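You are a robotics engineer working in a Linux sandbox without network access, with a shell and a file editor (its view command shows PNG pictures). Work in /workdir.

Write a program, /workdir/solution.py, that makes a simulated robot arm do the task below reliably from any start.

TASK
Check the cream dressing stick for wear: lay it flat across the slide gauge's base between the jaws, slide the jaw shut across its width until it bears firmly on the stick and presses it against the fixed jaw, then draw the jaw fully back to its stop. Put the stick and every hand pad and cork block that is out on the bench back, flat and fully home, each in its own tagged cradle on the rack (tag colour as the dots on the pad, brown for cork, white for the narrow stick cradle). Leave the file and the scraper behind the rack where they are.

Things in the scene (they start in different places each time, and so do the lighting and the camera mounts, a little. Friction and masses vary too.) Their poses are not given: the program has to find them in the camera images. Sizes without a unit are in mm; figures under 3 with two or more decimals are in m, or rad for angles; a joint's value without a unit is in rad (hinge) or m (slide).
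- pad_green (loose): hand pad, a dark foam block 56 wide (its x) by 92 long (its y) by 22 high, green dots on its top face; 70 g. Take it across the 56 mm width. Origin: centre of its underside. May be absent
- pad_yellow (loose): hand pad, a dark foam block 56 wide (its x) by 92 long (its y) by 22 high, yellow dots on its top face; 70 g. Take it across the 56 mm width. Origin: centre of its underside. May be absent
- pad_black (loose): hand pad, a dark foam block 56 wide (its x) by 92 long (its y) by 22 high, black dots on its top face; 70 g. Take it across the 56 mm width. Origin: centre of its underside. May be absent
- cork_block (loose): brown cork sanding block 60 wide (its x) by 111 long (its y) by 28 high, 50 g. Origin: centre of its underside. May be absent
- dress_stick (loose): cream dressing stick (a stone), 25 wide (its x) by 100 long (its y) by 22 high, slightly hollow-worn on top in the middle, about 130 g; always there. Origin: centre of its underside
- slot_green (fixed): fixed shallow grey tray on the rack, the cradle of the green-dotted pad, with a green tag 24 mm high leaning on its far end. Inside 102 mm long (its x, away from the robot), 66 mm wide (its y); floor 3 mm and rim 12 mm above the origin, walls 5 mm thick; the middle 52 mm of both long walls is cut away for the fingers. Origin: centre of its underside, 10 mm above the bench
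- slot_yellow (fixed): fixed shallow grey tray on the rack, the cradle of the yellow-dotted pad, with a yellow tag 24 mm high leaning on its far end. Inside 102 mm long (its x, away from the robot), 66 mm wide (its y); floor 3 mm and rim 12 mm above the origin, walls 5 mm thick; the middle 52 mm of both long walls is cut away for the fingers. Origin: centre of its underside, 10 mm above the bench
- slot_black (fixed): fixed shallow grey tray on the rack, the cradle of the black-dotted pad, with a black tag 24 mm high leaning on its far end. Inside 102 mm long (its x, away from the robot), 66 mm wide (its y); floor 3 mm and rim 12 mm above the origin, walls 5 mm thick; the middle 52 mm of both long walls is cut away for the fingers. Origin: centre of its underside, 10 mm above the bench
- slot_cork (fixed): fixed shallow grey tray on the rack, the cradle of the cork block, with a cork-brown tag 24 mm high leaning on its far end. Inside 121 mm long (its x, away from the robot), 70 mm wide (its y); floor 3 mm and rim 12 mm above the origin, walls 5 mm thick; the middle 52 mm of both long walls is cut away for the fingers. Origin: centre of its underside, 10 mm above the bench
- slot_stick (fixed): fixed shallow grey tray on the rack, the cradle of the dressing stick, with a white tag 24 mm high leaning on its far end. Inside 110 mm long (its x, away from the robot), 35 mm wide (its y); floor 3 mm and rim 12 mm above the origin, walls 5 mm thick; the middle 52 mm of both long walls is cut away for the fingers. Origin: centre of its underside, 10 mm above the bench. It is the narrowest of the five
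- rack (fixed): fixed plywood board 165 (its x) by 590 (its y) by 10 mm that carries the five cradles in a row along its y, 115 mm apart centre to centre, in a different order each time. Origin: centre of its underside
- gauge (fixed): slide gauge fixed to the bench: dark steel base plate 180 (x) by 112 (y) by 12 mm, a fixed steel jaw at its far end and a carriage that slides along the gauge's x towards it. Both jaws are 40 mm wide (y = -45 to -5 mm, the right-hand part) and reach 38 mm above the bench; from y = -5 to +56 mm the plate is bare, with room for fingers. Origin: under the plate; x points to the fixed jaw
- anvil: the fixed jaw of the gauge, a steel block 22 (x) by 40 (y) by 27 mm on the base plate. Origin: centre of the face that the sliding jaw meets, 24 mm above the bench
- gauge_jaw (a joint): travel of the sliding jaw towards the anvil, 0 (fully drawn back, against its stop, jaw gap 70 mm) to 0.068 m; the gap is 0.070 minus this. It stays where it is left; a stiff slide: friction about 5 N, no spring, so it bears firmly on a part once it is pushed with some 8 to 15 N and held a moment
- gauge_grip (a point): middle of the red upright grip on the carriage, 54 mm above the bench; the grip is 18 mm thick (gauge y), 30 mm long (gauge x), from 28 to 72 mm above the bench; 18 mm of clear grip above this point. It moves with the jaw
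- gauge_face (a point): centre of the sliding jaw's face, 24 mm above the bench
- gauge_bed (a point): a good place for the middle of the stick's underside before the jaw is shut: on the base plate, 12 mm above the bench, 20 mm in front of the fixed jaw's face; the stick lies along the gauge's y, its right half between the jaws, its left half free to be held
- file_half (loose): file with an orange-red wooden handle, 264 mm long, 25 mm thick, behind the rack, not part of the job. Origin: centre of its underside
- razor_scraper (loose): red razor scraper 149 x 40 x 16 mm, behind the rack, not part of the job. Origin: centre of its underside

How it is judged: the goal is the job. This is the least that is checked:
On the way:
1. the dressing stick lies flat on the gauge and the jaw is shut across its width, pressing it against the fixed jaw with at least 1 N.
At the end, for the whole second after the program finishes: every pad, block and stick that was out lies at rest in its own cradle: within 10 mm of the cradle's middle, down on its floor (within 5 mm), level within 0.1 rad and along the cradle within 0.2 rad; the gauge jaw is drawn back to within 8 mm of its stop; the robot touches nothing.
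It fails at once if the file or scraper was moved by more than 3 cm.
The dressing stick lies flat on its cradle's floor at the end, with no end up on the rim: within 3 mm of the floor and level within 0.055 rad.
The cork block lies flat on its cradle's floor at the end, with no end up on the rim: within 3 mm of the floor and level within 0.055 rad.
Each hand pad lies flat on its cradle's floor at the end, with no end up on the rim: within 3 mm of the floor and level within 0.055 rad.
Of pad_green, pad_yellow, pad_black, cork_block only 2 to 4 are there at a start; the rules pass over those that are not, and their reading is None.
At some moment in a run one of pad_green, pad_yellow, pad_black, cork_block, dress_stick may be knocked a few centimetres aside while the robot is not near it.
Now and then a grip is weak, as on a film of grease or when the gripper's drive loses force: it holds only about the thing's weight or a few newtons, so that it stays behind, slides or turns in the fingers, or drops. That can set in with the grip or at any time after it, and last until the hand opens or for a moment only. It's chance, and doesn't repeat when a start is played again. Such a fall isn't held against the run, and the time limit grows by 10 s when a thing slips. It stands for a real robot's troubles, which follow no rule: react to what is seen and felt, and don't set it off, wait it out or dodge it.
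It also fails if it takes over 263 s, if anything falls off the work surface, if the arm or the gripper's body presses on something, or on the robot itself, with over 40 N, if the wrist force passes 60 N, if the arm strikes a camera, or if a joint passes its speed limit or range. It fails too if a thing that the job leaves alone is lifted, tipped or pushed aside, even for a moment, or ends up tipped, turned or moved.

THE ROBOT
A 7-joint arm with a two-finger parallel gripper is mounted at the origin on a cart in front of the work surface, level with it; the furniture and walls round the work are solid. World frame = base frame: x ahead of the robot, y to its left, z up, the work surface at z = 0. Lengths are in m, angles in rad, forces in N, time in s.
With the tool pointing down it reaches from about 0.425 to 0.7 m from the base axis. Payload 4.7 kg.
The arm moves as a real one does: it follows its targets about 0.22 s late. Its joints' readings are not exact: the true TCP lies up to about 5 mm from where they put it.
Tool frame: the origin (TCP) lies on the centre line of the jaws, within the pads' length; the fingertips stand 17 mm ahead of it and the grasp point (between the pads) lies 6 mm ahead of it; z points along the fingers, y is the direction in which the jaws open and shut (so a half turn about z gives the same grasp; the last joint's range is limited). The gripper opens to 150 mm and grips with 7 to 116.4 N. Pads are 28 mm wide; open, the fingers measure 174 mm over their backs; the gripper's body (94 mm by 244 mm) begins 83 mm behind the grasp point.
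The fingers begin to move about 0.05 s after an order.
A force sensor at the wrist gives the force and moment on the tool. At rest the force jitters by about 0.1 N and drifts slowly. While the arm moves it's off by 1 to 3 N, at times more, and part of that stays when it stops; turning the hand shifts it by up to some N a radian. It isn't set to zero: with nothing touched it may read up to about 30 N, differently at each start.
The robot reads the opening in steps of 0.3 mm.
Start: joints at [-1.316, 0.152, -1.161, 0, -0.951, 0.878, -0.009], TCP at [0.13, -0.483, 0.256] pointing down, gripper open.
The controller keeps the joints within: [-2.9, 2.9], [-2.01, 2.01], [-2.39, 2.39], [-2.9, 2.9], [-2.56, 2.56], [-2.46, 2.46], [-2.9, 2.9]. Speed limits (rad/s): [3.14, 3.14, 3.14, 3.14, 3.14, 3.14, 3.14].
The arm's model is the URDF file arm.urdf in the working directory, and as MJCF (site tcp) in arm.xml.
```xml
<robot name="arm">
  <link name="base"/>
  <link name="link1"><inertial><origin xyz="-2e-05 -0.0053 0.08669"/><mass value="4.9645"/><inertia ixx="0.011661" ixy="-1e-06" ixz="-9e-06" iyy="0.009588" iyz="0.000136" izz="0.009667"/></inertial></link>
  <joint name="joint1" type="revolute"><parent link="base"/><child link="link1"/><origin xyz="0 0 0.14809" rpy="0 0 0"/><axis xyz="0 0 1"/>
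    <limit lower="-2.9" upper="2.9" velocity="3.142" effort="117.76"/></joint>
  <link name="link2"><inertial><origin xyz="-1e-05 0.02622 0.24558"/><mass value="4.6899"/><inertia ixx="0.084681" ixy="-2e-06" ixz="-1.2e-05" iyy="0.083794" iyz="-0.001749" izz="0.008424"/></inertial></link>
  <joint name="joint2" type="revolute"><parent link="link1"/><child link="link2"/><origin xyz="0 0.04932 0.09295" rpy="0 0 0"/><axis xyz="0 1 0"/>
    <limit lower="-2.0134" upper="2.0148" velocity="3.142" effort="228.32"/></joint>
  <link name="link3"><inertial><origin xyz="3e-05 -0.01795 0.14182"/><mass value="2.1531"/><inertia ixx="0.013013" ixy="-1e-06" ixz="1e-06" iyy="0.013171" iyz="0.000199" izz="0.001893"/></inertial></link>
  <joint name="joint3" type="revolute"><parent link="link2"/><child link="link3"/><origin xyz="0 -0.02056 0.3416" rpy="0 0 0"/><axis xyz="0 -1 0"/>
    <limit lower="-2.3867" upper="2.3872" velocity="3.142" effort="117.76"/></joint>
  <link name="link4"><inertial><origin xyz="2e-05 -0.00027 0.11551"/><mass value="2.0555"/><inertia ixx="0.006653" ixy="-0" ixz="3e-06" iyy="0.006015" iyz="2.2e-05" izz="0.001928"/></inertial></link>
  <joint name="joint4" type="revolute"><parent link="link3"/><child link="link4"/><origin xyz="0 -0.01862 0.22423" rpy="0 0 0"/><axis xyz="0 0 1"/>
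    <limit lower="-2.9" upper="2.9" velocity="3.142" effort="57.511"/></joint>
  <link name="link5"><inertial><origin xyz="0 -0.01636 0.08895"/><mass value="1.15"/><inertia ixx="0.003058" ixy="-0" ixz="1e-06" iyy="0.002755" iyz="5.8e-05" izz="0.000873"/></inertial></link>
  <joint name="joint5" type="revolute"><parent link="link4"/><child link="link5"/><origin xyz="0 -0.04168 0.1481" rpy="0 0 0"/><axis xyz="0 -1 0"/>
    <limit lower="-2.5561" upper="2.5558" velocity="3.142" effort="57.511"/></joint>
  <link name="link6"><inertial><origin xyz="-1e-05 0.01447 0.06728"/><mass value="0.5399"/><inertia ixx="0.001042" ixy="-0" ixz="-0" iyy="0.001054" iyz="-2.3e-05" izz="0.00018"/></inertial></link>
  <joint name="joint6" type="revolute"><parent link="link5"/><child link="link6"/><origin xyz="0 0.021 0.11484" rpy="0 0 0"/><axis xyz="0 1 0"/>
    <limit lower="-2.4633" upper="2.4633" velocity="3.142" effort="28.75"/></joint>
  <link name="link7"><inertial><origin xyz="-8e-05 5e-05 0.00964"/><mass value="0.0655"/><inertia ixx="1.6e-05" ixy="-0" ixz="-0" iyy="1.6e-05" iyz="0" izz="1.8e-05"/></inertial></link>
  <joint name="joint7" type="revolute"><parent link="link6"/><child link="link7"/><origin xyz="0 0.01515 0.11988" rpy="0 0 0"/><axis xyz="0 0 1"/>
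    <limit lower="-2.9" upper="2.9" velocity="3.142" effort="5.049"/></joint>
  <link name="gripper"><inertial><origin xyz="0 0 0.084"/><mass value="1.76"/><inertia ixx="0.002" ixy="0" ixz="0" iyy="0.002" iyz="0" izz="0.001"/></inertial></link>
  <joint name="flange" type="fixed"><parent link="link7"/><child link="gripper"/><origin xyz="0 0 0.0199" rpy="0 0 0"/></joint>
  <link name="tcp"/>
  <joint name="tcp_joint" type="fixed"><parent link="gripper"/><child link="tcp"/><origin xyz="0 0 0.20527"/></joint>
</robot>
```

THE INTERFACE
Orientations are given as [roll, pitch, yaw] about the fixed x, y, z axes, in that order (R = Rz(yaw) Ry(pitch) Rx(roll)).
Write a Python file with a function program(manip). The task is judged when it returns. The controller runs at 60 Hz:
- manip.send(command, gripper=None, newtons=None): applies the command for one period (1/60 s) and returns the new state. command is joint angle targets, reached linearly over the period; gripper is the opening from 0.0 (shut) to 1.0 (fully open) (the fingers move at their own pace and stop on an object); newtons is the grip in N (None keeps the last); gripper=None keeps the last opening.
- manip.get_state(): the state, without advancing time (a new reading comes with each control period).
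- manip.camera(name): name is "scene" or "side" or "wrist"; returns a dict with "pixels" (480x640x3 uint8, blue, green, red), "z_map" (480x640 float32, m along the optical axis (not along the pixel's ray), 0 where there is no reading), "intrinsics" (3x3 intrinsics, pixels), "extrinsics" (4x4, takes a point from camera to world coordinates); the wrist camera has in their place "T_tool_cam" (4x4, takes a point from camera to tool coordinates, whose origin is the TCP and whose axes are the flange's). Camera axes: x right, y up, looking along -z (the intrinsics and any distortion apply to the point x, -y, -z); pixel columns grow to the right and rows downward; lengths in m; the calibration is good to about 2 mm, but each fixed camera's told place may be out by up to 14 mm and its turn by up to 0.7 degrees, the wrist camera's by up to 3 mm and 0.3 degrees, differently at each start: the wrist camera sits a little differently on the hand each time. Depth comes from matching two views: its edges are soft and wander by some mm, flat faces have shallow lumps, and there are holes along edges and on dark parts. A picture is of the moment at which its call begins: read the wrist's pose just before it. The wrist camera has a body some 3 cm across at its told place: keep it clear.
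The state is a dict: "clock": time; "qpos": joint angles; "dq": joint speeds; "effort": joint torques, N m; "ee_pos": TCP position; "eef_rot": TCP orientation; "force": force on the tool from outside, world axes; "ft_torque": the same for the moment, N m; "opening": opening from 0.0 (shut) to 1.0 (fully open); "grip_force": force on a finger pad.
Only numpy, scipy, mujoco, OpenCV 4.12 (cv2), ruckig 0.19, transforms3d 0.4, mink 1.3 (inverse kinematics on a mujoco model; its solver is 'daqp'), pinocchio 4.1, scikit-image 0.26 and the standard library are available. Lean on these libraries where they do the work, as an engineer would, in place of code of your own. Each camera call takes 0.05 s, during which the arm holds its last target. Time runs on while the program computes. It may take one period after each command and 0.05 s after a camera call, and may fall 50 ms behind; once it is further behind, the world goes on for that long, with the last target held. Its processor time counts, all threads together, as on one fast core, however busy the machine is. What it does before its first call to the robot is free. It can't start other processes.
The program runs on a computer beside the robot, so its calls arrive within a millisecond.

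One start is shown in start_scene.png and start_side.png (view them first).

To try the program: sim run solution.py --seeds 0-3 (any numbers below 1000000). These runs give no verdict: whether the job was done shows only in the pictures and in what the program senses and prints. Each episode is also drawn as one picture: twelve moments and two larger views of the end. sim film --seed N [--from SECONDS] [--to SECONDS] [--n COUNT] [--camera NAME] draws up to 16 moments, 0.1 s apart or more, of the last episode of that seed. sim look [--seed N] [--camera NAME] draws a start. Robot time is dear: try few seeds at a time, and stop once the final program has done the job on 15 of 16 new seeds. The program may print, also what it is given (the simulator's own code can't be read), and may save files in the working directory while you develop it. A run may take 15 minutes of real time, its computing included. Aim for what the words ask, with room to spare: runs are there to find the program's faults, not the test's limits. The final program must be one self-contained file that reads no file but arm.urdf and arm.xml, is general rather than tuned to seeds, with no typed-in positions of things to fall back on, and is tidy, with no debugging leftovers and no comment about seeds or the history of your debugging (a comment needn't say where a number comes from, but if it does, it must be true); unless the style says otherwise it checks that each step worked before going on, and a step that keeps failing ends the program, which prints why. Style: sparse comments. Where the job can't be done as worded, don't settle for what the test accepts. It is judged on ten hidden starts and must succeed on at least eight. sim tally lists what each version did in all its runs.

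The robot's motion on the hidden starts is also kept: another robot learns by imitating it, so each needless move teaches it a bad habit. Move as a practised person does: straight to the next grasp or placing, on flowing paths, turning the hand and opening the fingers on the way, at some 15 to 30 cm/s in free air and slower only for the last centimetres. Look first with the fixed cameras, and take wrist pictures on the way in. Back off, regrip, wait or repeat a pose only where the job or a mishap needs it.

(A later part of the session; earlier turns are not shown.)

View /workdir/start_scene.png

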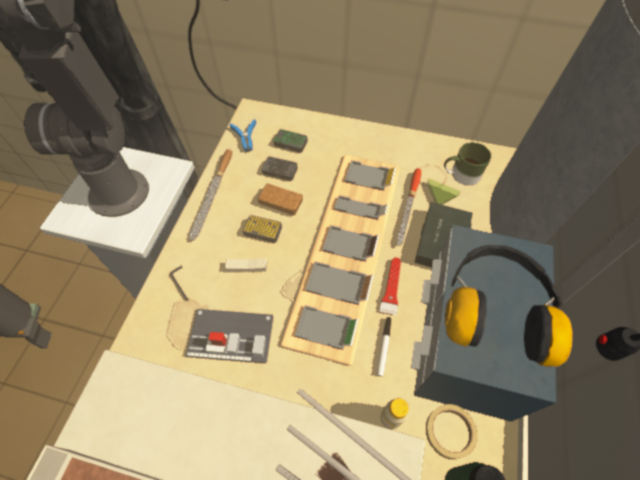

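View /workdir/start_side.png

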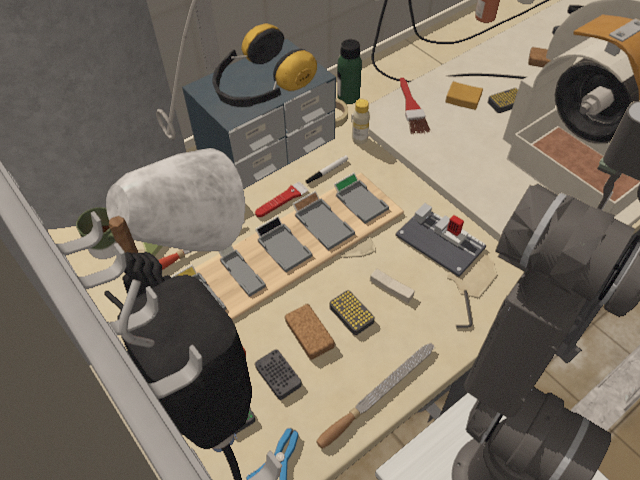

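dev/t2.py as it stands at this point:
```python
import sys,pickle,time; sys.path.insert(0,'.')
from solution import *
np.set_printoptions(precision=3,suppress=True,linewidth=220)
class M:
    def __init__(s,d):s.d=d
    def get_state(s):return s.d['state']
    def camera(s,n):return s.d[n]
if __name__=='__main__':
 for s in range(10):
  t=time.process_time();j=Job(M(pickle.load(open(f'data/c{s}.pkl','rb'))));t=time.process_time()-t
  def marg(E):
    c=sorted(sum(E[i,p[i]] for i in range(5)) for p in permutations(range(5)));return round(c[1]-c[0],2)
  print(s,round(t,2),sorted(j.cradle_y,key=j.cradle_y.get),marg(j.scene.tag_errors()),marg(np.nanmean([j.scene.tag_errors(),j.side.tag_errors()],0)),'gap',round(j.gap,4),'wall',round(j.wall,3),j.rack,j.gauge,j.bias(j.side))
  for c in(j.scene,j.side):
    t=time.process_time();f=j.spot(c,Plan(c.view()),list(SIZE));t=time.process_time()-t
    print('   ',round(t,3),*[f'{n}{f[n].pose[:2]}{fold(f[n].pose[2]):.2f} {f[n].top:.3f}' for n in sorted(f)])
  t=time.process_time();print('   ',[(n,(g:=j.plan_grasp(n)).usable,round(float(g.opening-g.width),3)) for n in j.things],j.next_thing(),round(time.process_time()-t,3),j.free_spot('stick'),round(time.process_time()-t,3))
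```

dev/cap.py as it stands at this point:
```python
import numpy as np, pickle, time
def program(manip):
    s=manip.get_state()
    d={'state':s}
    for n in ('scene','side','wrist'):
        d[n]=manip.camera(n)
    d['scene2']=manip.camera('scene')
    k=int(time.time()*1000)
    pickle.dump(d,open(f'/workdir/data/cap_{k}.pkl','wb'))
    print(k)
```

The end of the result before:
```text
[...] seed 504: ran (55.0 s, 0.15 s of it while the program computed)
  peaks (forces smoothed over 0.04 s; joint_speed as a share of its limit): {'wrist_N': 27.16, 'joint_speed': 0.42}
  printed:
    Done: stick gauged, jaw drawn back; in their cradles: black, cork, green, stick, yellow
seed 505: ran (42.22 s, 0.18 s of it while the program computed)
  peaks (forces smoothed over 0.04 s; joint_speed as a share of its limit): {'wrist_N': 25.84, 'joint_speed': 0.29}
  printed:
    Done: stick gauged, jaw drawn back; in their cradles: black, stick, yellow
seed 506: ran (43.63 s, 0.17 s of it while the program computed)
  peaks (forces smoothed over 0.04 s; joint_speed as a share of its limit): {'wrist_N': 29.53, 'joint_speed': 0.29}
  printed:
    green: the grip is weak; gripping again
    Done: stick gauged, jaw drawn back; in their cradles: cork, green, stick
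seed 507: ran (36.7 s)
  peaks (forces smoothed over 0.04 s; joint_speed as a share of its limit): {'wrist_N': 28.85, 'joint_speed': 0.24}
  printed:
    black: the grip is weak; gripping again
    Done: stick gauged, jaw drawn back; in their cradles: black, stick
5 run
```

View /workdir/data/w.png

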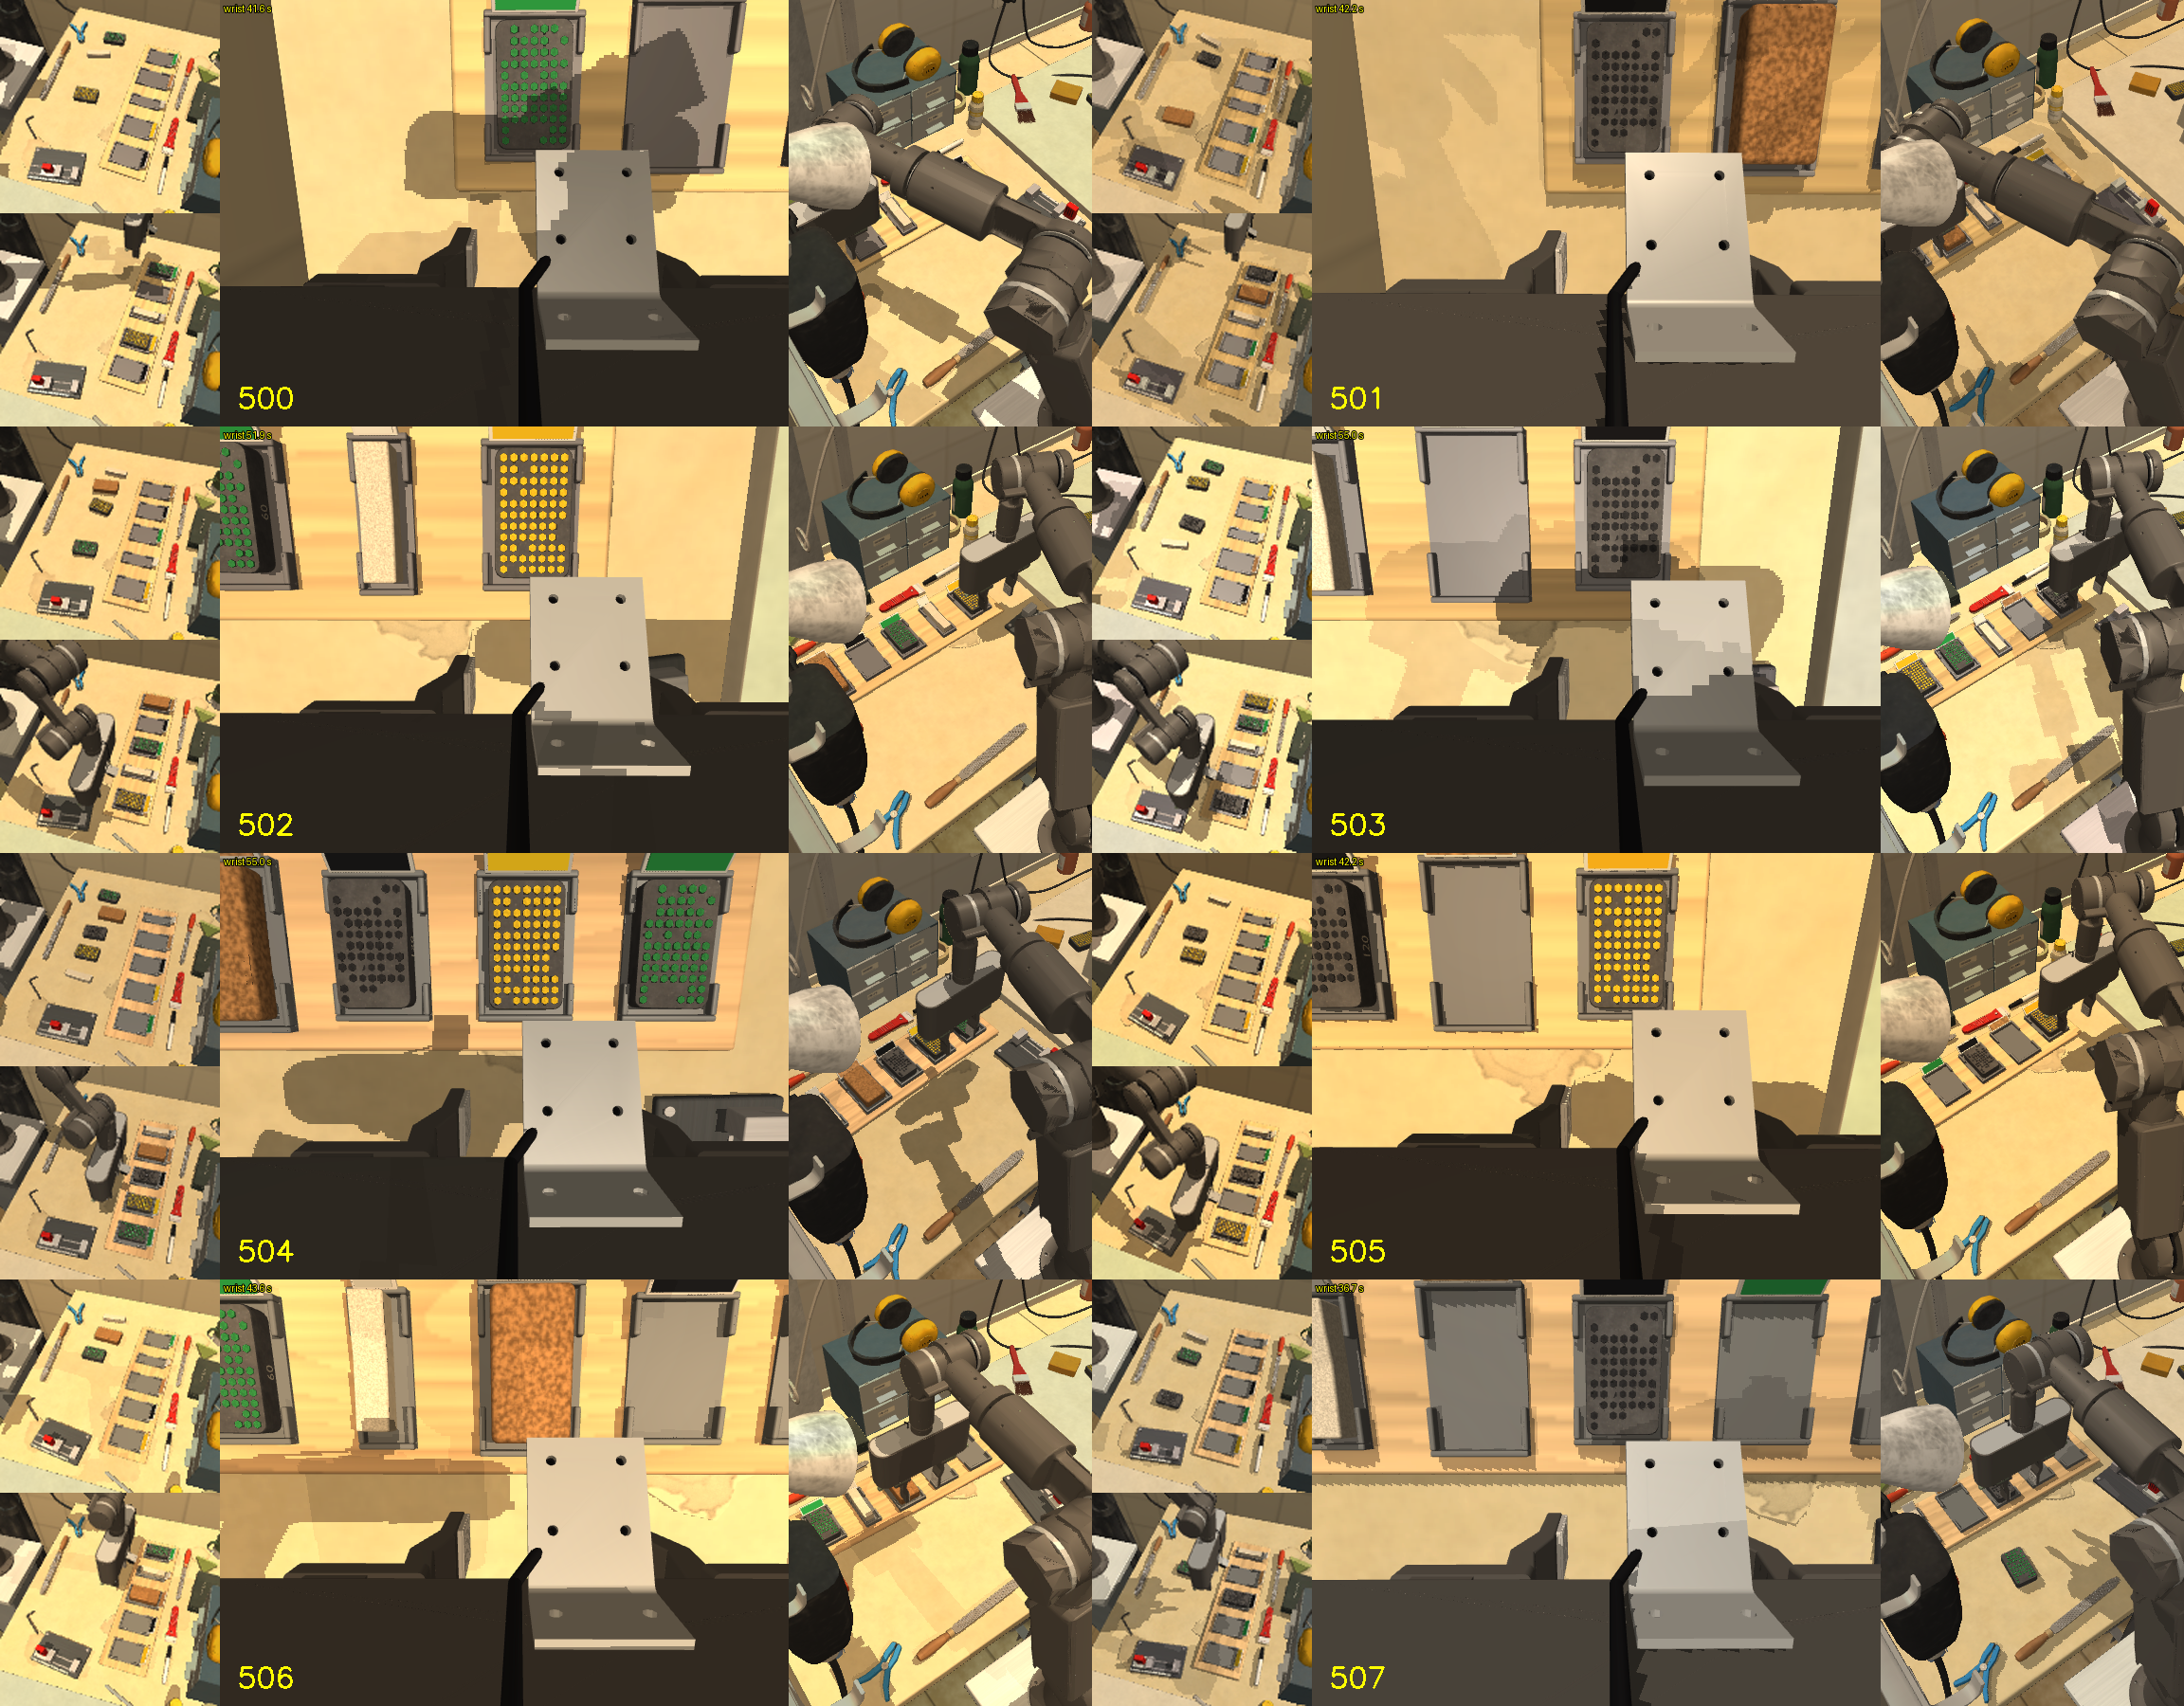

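```bash
cd /workdir; cp $(sim film --seed 503 --from 22 --to 53 --n 16 --camera scene | awk '{print $2}') data/a.png
sed -i "/scene2/d; s/int(time.time()\*1000)/time.time_ns()/" dev/cap.py; sim run dev/cap.py --seeds 507,600-630 | grep -v peaks | paste - - - | awk '/seed/{gsub(":","",$2); system("mv data/cap_"$NF".pkl data/c"$2".pkl")}'
cat > dev/t4.py <<'E'
import sys,glob;sys.path.insert(0,'dev')
from t2 import *
np.set_printoptions(precision=2)
for s in [507,*range(600,631)]+(list(range(10)) if len(sys.argv)>1 else []):
    j=Job(M(pickle.load(open(f'data/c{s}.pkl','rb'))));j.clutter_tree=cKDTree(np.zeros((0,2)));p=Plan(j.scene.first);o=[]
    def marg(E):
        c=sorted((sum(E[i,q[i]] for i in range(5)),q) for q in permutations(range(5)));return round(c[1][0]-c[0][0],2)
    for cells,size,t in p.blobs(j.loose(p,0.)):
        c=np.median(p.colour[cells],0);b,g,r=np.log((c+5)/(j.scene.grey+5))
        n=[k for k,v in j.things.items() if distance(v.pose,t.pose)<.01] or ['??']
        if size[0]>.06:o.append(f"{n[0]}:{size[0]*1e3:.0f}x{size[1]*1e3:.0f}({(b+g+r)/3:.2f},{r-g:.2f},{g-b:.2f})"+(f'@{t.pose[:2]}' if n[0]=='??' else ''))
    print(s,marg(np.nanmean([j.scene.tag_errors(),j.side.tag_errors()],0)),f'{j.gap*1e3:.0f}',all(j.plan_grasp(n).usable for n in j.things),*o)
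E
OMP_NUM_THREADS=1 python3 dev/t4.py
```

View /workdir/data/a.png

```text
507 0.25 48 True ??:361x21(-0.24,0.07,0.19)@[0.5  0.46] ??:84x28(0.11,-0.20,-0.17)@[0.28 0.28] stick:106x31(0.43,0.03,0.13) ??:99x55(-0.08,-0.02,0.24)@[0.43 0.09] black:95x57(-0.49,0.02,0.00)
600 0.34 46 True ??:357x22(-0.32,0.06,0.17)@[0.5  0.45] stick:98x32(0.35,0.04,0.14) green:83x56(-0.43,-0.18,0.21) black:92x61(-0.45,0.04,0.06) yellow:87x59(-0.22,0.12,0.57)
601 0.26 31 True ??:362x20(0.06,0.06,0.21)@[0.5  0.46] green:87x61(-0.47,-0.28,0.25) stick:101x30(0.41,0.03,0.16) cork:114x69(-0.16,0.31,0.51) black:94x56(-0.50,0.01,0.02)
602 0.27 41 True ??:366x20(-0.24,0.07,0.22)@[0.5  0.45] stick:94x31(0.42,0.04,0.16) green:88x56(-0.38,-0.20,0.27) black:89x55(-0.43,0.04,0.09)
603 0.21 32 True ??:363x20(-0.18,0.09,0.19)@[0.5  0.45] cork:118x71(-0.13,0.31,0.44) green:89x51(-0.36,-0.13,0.23) stick:98x29(0.39,0.04,0.14)
604 0.28 41 True ??:365x21(-0.23,0.10,0.19)@[0.5  0.46] cork:109x70(-0.17,0.36,0.51) ??:74x28(-0.03,-0.43,-0.26)@[0.27 0.28] green:97x56(-0.50,-0.27,0.25) stick:101x26(0.41,0.03,0.09)
605 0.24 31 True ??:376x21(-0.10,0.09,0.24)@[0.5  0.44] yellow:85x63(-0.29,0.15,0.73) green:94x59(-0.48,-0.25,0.28) stick:96x30(0.40,0.04,0.19) black:87x59(-0.55,0.04,0.05) cork:111x68(-0.18,0.35,0.55)
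606 0.34 48 True ??:360x20(0.04,0.09,0.24)@[0.5  0.46] cork:110x72(-0.10,0.35,0.55) green:97x55(-0.42,-0.24,0.27) black:89x61(-0.45,0.04,0.05) yellow:91x55(-0.18,0.16,0.77) stick:97x29(0.50,0.06,0.18)
607 0.14 44 True ??:364x21(-0.17,0.05,0.23)@[0.5  0.46] black:91x61(-0.46,0.02,0.11) stick:89x30(0.35,0.02,0.17) cork:113x76(-0.17,0.27,0.47) green:93x56(-0.42,-0.18,0.28) yellow:85x57(-0.24,0.10,0.62)
608 0.29 32 True ??:370x20(-0.35,0.06,0.22)@[0.5  0.45] cork:114x70(-0.10,0.32,0.53) stick:100x28(0.40,-0.05,0.08) green:94x54(-0.37,-0.24,0.28) black:90x60(-0.39,-0.00,0.10) yellow:91x59(-0.16,0.05,0.62)
609 0.29 34 True ??:376x22(0.21,0.04,0.25)@[0.51 0.45] stick:94x30(0.48,0.03,0.19) cork:117x70(-0.10,0.29,0.54) yellow:97x56(-0.15,0.11,0.75)
610 0.29 45 True ??:377x21(-0.36,0.04,0.23)@[0.5  0.45] cork:111x77(-0.06,0.29,0.50) ??:64x28(0.04,-0.43,-0.17)@[0.26 0.27] stick:100x34(0.43,-0.03,0.14) black:94x54(-0.38,0.01,0.11) yellow:93x60(-0.12,0.09,0.63)
611 0.39 40 True ??:369x21(-0.50,0.04,0.23)@[0.5  0.45] yellow:93x60(-0.30,0.09,0.73) cork:113x66(-0.15,0.32,0.57) stick:104x27(0.41,-0.08,0.16) black:88x58(-0.53,0.00,0.04)
612 0.28 50 True ??:370x21(-0.29,0.05,0.17)@[0.5  0.45] stick:97x27(0.38,0.05,0.12) yellow:86x58(-0.23,0.10,0.59) green:88x58(-0.34,-0.17,0.24)
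613 0.31 37 True ??:366x21(-0.06,0.10,0.22)@[0.5  0.45] green:93x54(-0.51,-0.24,0.26) yellow:90x59(-0.27,0.16,0.75) ??:61x23(-0.24,0.32,0.40)@[0.26 0.18] stick:92x29(0.41,0.06,0.16) black:96x56(-0.59,0.05,0.04) cork:115x65(-0.50,0.35,0.50)
614 0.25 42 True ??:365x20(-0.23,0.07,0.18)@[0.5  0.45] black:92x59(-0.43,0.03,0.04) yellow:94x57(-0.18,0.12,0.61) green:95x61(-0.31,-0.18,0.23) stick:95x27(0.44,0.02,0.11)
615 0.39 42 True ??:381x21(-0.32,0.07,0.24)@[0.5  0.44] yellow:89x53(-0.40,0.14,0.77) ??:84x35(-0.13,-0.47,-0.21)@[0.28 0.27] stick:95x27(0.32,0.01,0.18) green:89x55(-0.58,-0.30,0.30)
616 0.3 37 True ??:389x20(-0.30,0.07,0.25)@[0.5  0.44] black:90x63(-0.59,0.02,0.06) green:93x58(-0.52,-0.29,0.30) stick:100x27(0.35,-0.01,0.16)
617 0.38 42 True ??:361x21(-0.51,0.05,0.23)@[0.5  0.45] stick:96x35(0.37,-0.00,0.19) ??:74x28(-0.07,-0.42,-0.18)@[0.26 0.28] cork:112x75(-0.21,0.31,0.56) yellow:89x62(-0.31,0.11,0.75)
618 0.14 38 True ??:358x20(-0.54,0.05,0.22)@[0.5  0.46] stick:108x33(0.22,-0.00,0.18) green:91x61(-0.66,-0.31,0.29) ??:69x22(-0.36,0.28,0.43)@[0.25 0.19] cork:113x70(-0.33,0.31,0.54)
619 0.3 30 True ??:349x21(-0.43,0.07,0.21)@[0.5  0.46] stick:96x33(0.34,-0.07,0.13) black:91x59(-0.53,0.03,0.02) yellow:97x57(-0.31,0.08,0.71)
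620 0.28 51 True ??:361x20(0.06,0.08,0.21)@[0.5  0.46] cork:112x67(-0.07,0.33,0.51) stick:105x32(0.50,0.06,0.16) black:88x59(-0.44,0.02,0.02) green:91x57(-0.34,-0.27,0.25)
621 0.25 46 True ??:375x24(-0.34,0.05,0.20)@[0.5  0.45] black:92x62(-0.48,0.04,0.06) stick:100x33(0.33,-0.04,0.11) yellow:91x55(-0.25,0.11,0.64)
622 0.3 53 True ??:357x20(-0.26,0.10,0.20)@[0.5  0.46] green:85x55(-0.53,-0.29,0.27) cork:119x68(-0.18,0.36,0.51) black:87x63(-0.54,0.05,0.01) yellow:93x58(-0.26,0.17,0.70) stick:103x28(0.38,0.07,0.13)
623 0.25 31 True ??:358x21(-0.63,0.04,0.21)@[0.5  0.45] ??:84x16(-0.27,-0.50,-0.21)@[0.27 0.31] green:89x63(-0.58,-0.24,0.27) stick:99x33(0.19,-0.08,0.11) black:92x61(-0.57,-0.02,0.09) yellow:90x57(-0.34,0.04,0.61)
624 0.29 43 True ??:371x21(0.12,0.07,0.24)@[0.5  0.45] black:84x61(-0.51,0.01,0.05) green:89x59(-0.47,-0.30,0.28) cork:116x68(-0.17,0.32,0.55) yellow:90x60(-0.23,0.12,0.74) stick:96x27(0.43,0.02,0.18)
625 0.22 34 True ??:359x22(-0.18,0.09,0.22)@[0.5  0.46] stick:92x30(0.52,0.06,0.17) green:91x53(-0.41,-0.29,0.28) yellow:89x57(-0.18,0.15,0.75) cork:109x66(-0.07,0.35,0.55)
626 0.28 51 True ??:372x21(-0.30,0.06,0.24)@[0.5  0.45] black:98x56(-0.56,0.01,0.04) green:93x56(-0.50,-0.30,0.28) yellow:92x62(-0.26,0.12,0.71) stick:103x27(0.40,0.01,0.17) cork:117x66(-0.17,0.32,0.55)
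627 0.25 45 True ??:361x19(-0.01,0.06,0.24)@[0.5  0.45] stick:99x27(0.51,0.05,0.18) yellow:88x57(-0.18,0.12,0.78) cork:110x70(-0.15,0.31,0.53)
628 0.3 36 True ??:362x21(-0.18,0.07,0.20)@[0.5  0.45] yellow:88x61(-0.16,0.11,0.57) stick:92x33(0.44,0.05,0.14) ??:93x56(-0.27,-0.11,0.24)@[0.4  0.09] cork:117x64(-0.06,0.28,0.43)
629 0.28 48 True ??:368x21(-0.25,0.08,0.21)@[0.5  0.45] black:89x58(-0.64,0.02,0.01) stick:99x31(0.38,0.06,0.16) yellow:90x57(-0.31,0.15,0.69) green:94x60(-0.51,-0.25,0.26) cork:119x68(-0.20,0.34,0.51)
630 0.31 50 True ??:367x21(0.00,0.08,0.20)@[0.49 0.46] black:91x60(-0.45,0.04,-0.00) stick:92x33(0.53,0.04,0.15) green:90x60(-0.36,-0.27,0.25)
```

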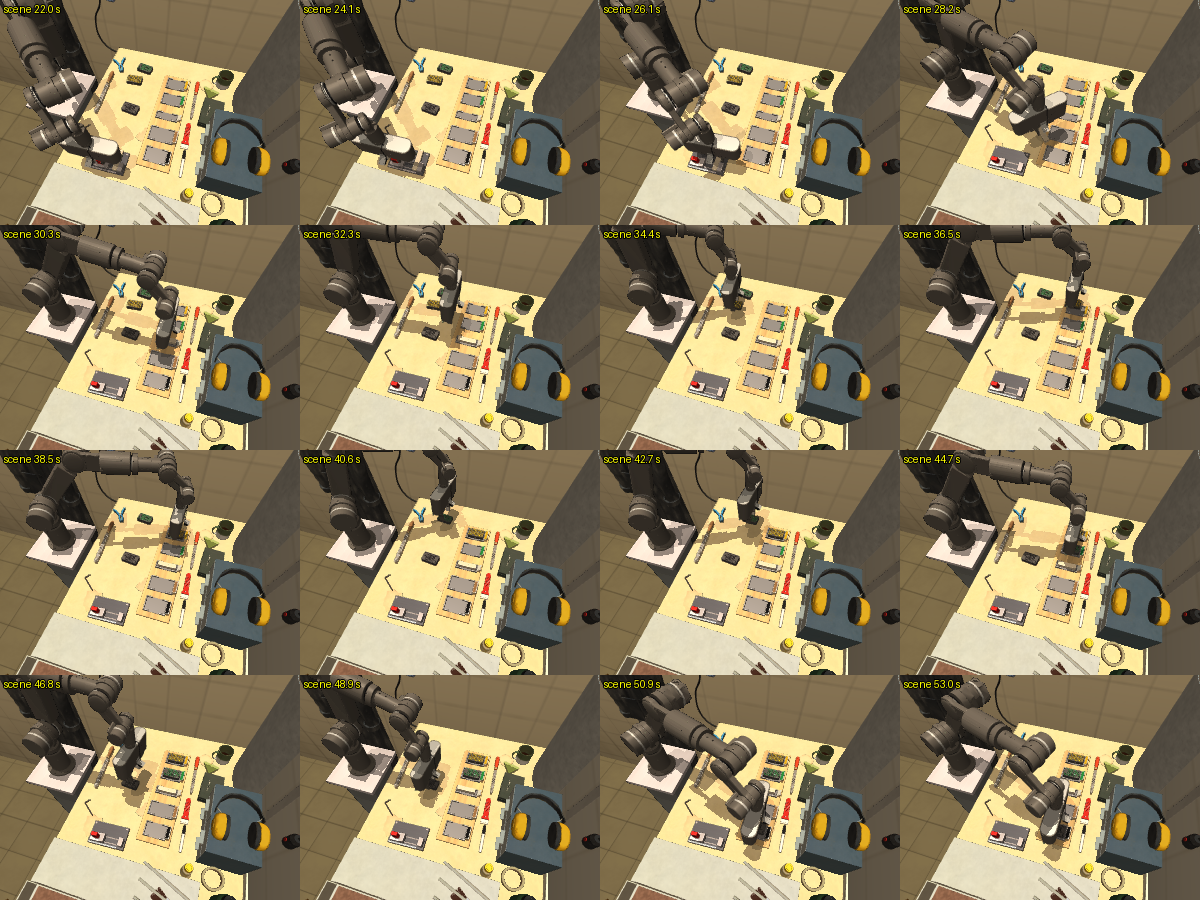

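```bash
cd /workdir; python3 - <<'E'
import sys;sys.path.insert(0,'dev')
from t2 import *
rows=[]
for s,xy in((507,(.43,.09)),(628,(.40,.09)),(603,None),(612,None)):
    j=Job(M(pickle.load(open(f'data/c{s}.pkl','rb'))));xy=xy or j.things['green'].pose[:2];r=[]
    for c in(j.scene,j.side):
        w=c.first.window(np.array([*xy,0]),footprint('green'),.03);r.append(cv2.resize(c.first.pixels[w],(400,300),interpolation=0))
    p=Plan(j.scene.first);u,v=((np.array(xy)-p.origin)/CELL).astype(int);k=np.s_[v-20:v+20,u-26:u+26]
    r+=[cv2.resize((p.colour*(.4+.6*(p.height>.011))[...,None])[k][::-1].astype('u1'),(400,300),interpolation=0)]
    rows.append(np.hstack(r))
cv2.imwrite('data/w.png',np.vstack(rows))
for s,g in{0:39.8,1:44.3,2:51.2,3:40.5,6:35.5,9:46.9}.items():
    j=Job(M(pickle.load(open(f'data/c{s}.pkl','rb'))));print(s,round(j.gap*1e3-g,1),round((ANVIL[0]-j.side.jaw_face())*1e3-g,1))
E
```

View /workdir/data/w.png

```text
0 -2.1 2.3
1 -1.3 -7.8
2 -4.5 -1.9
3 -0.2 -3.3
6 -4.9 6.1
9 -2.8 4.7
```

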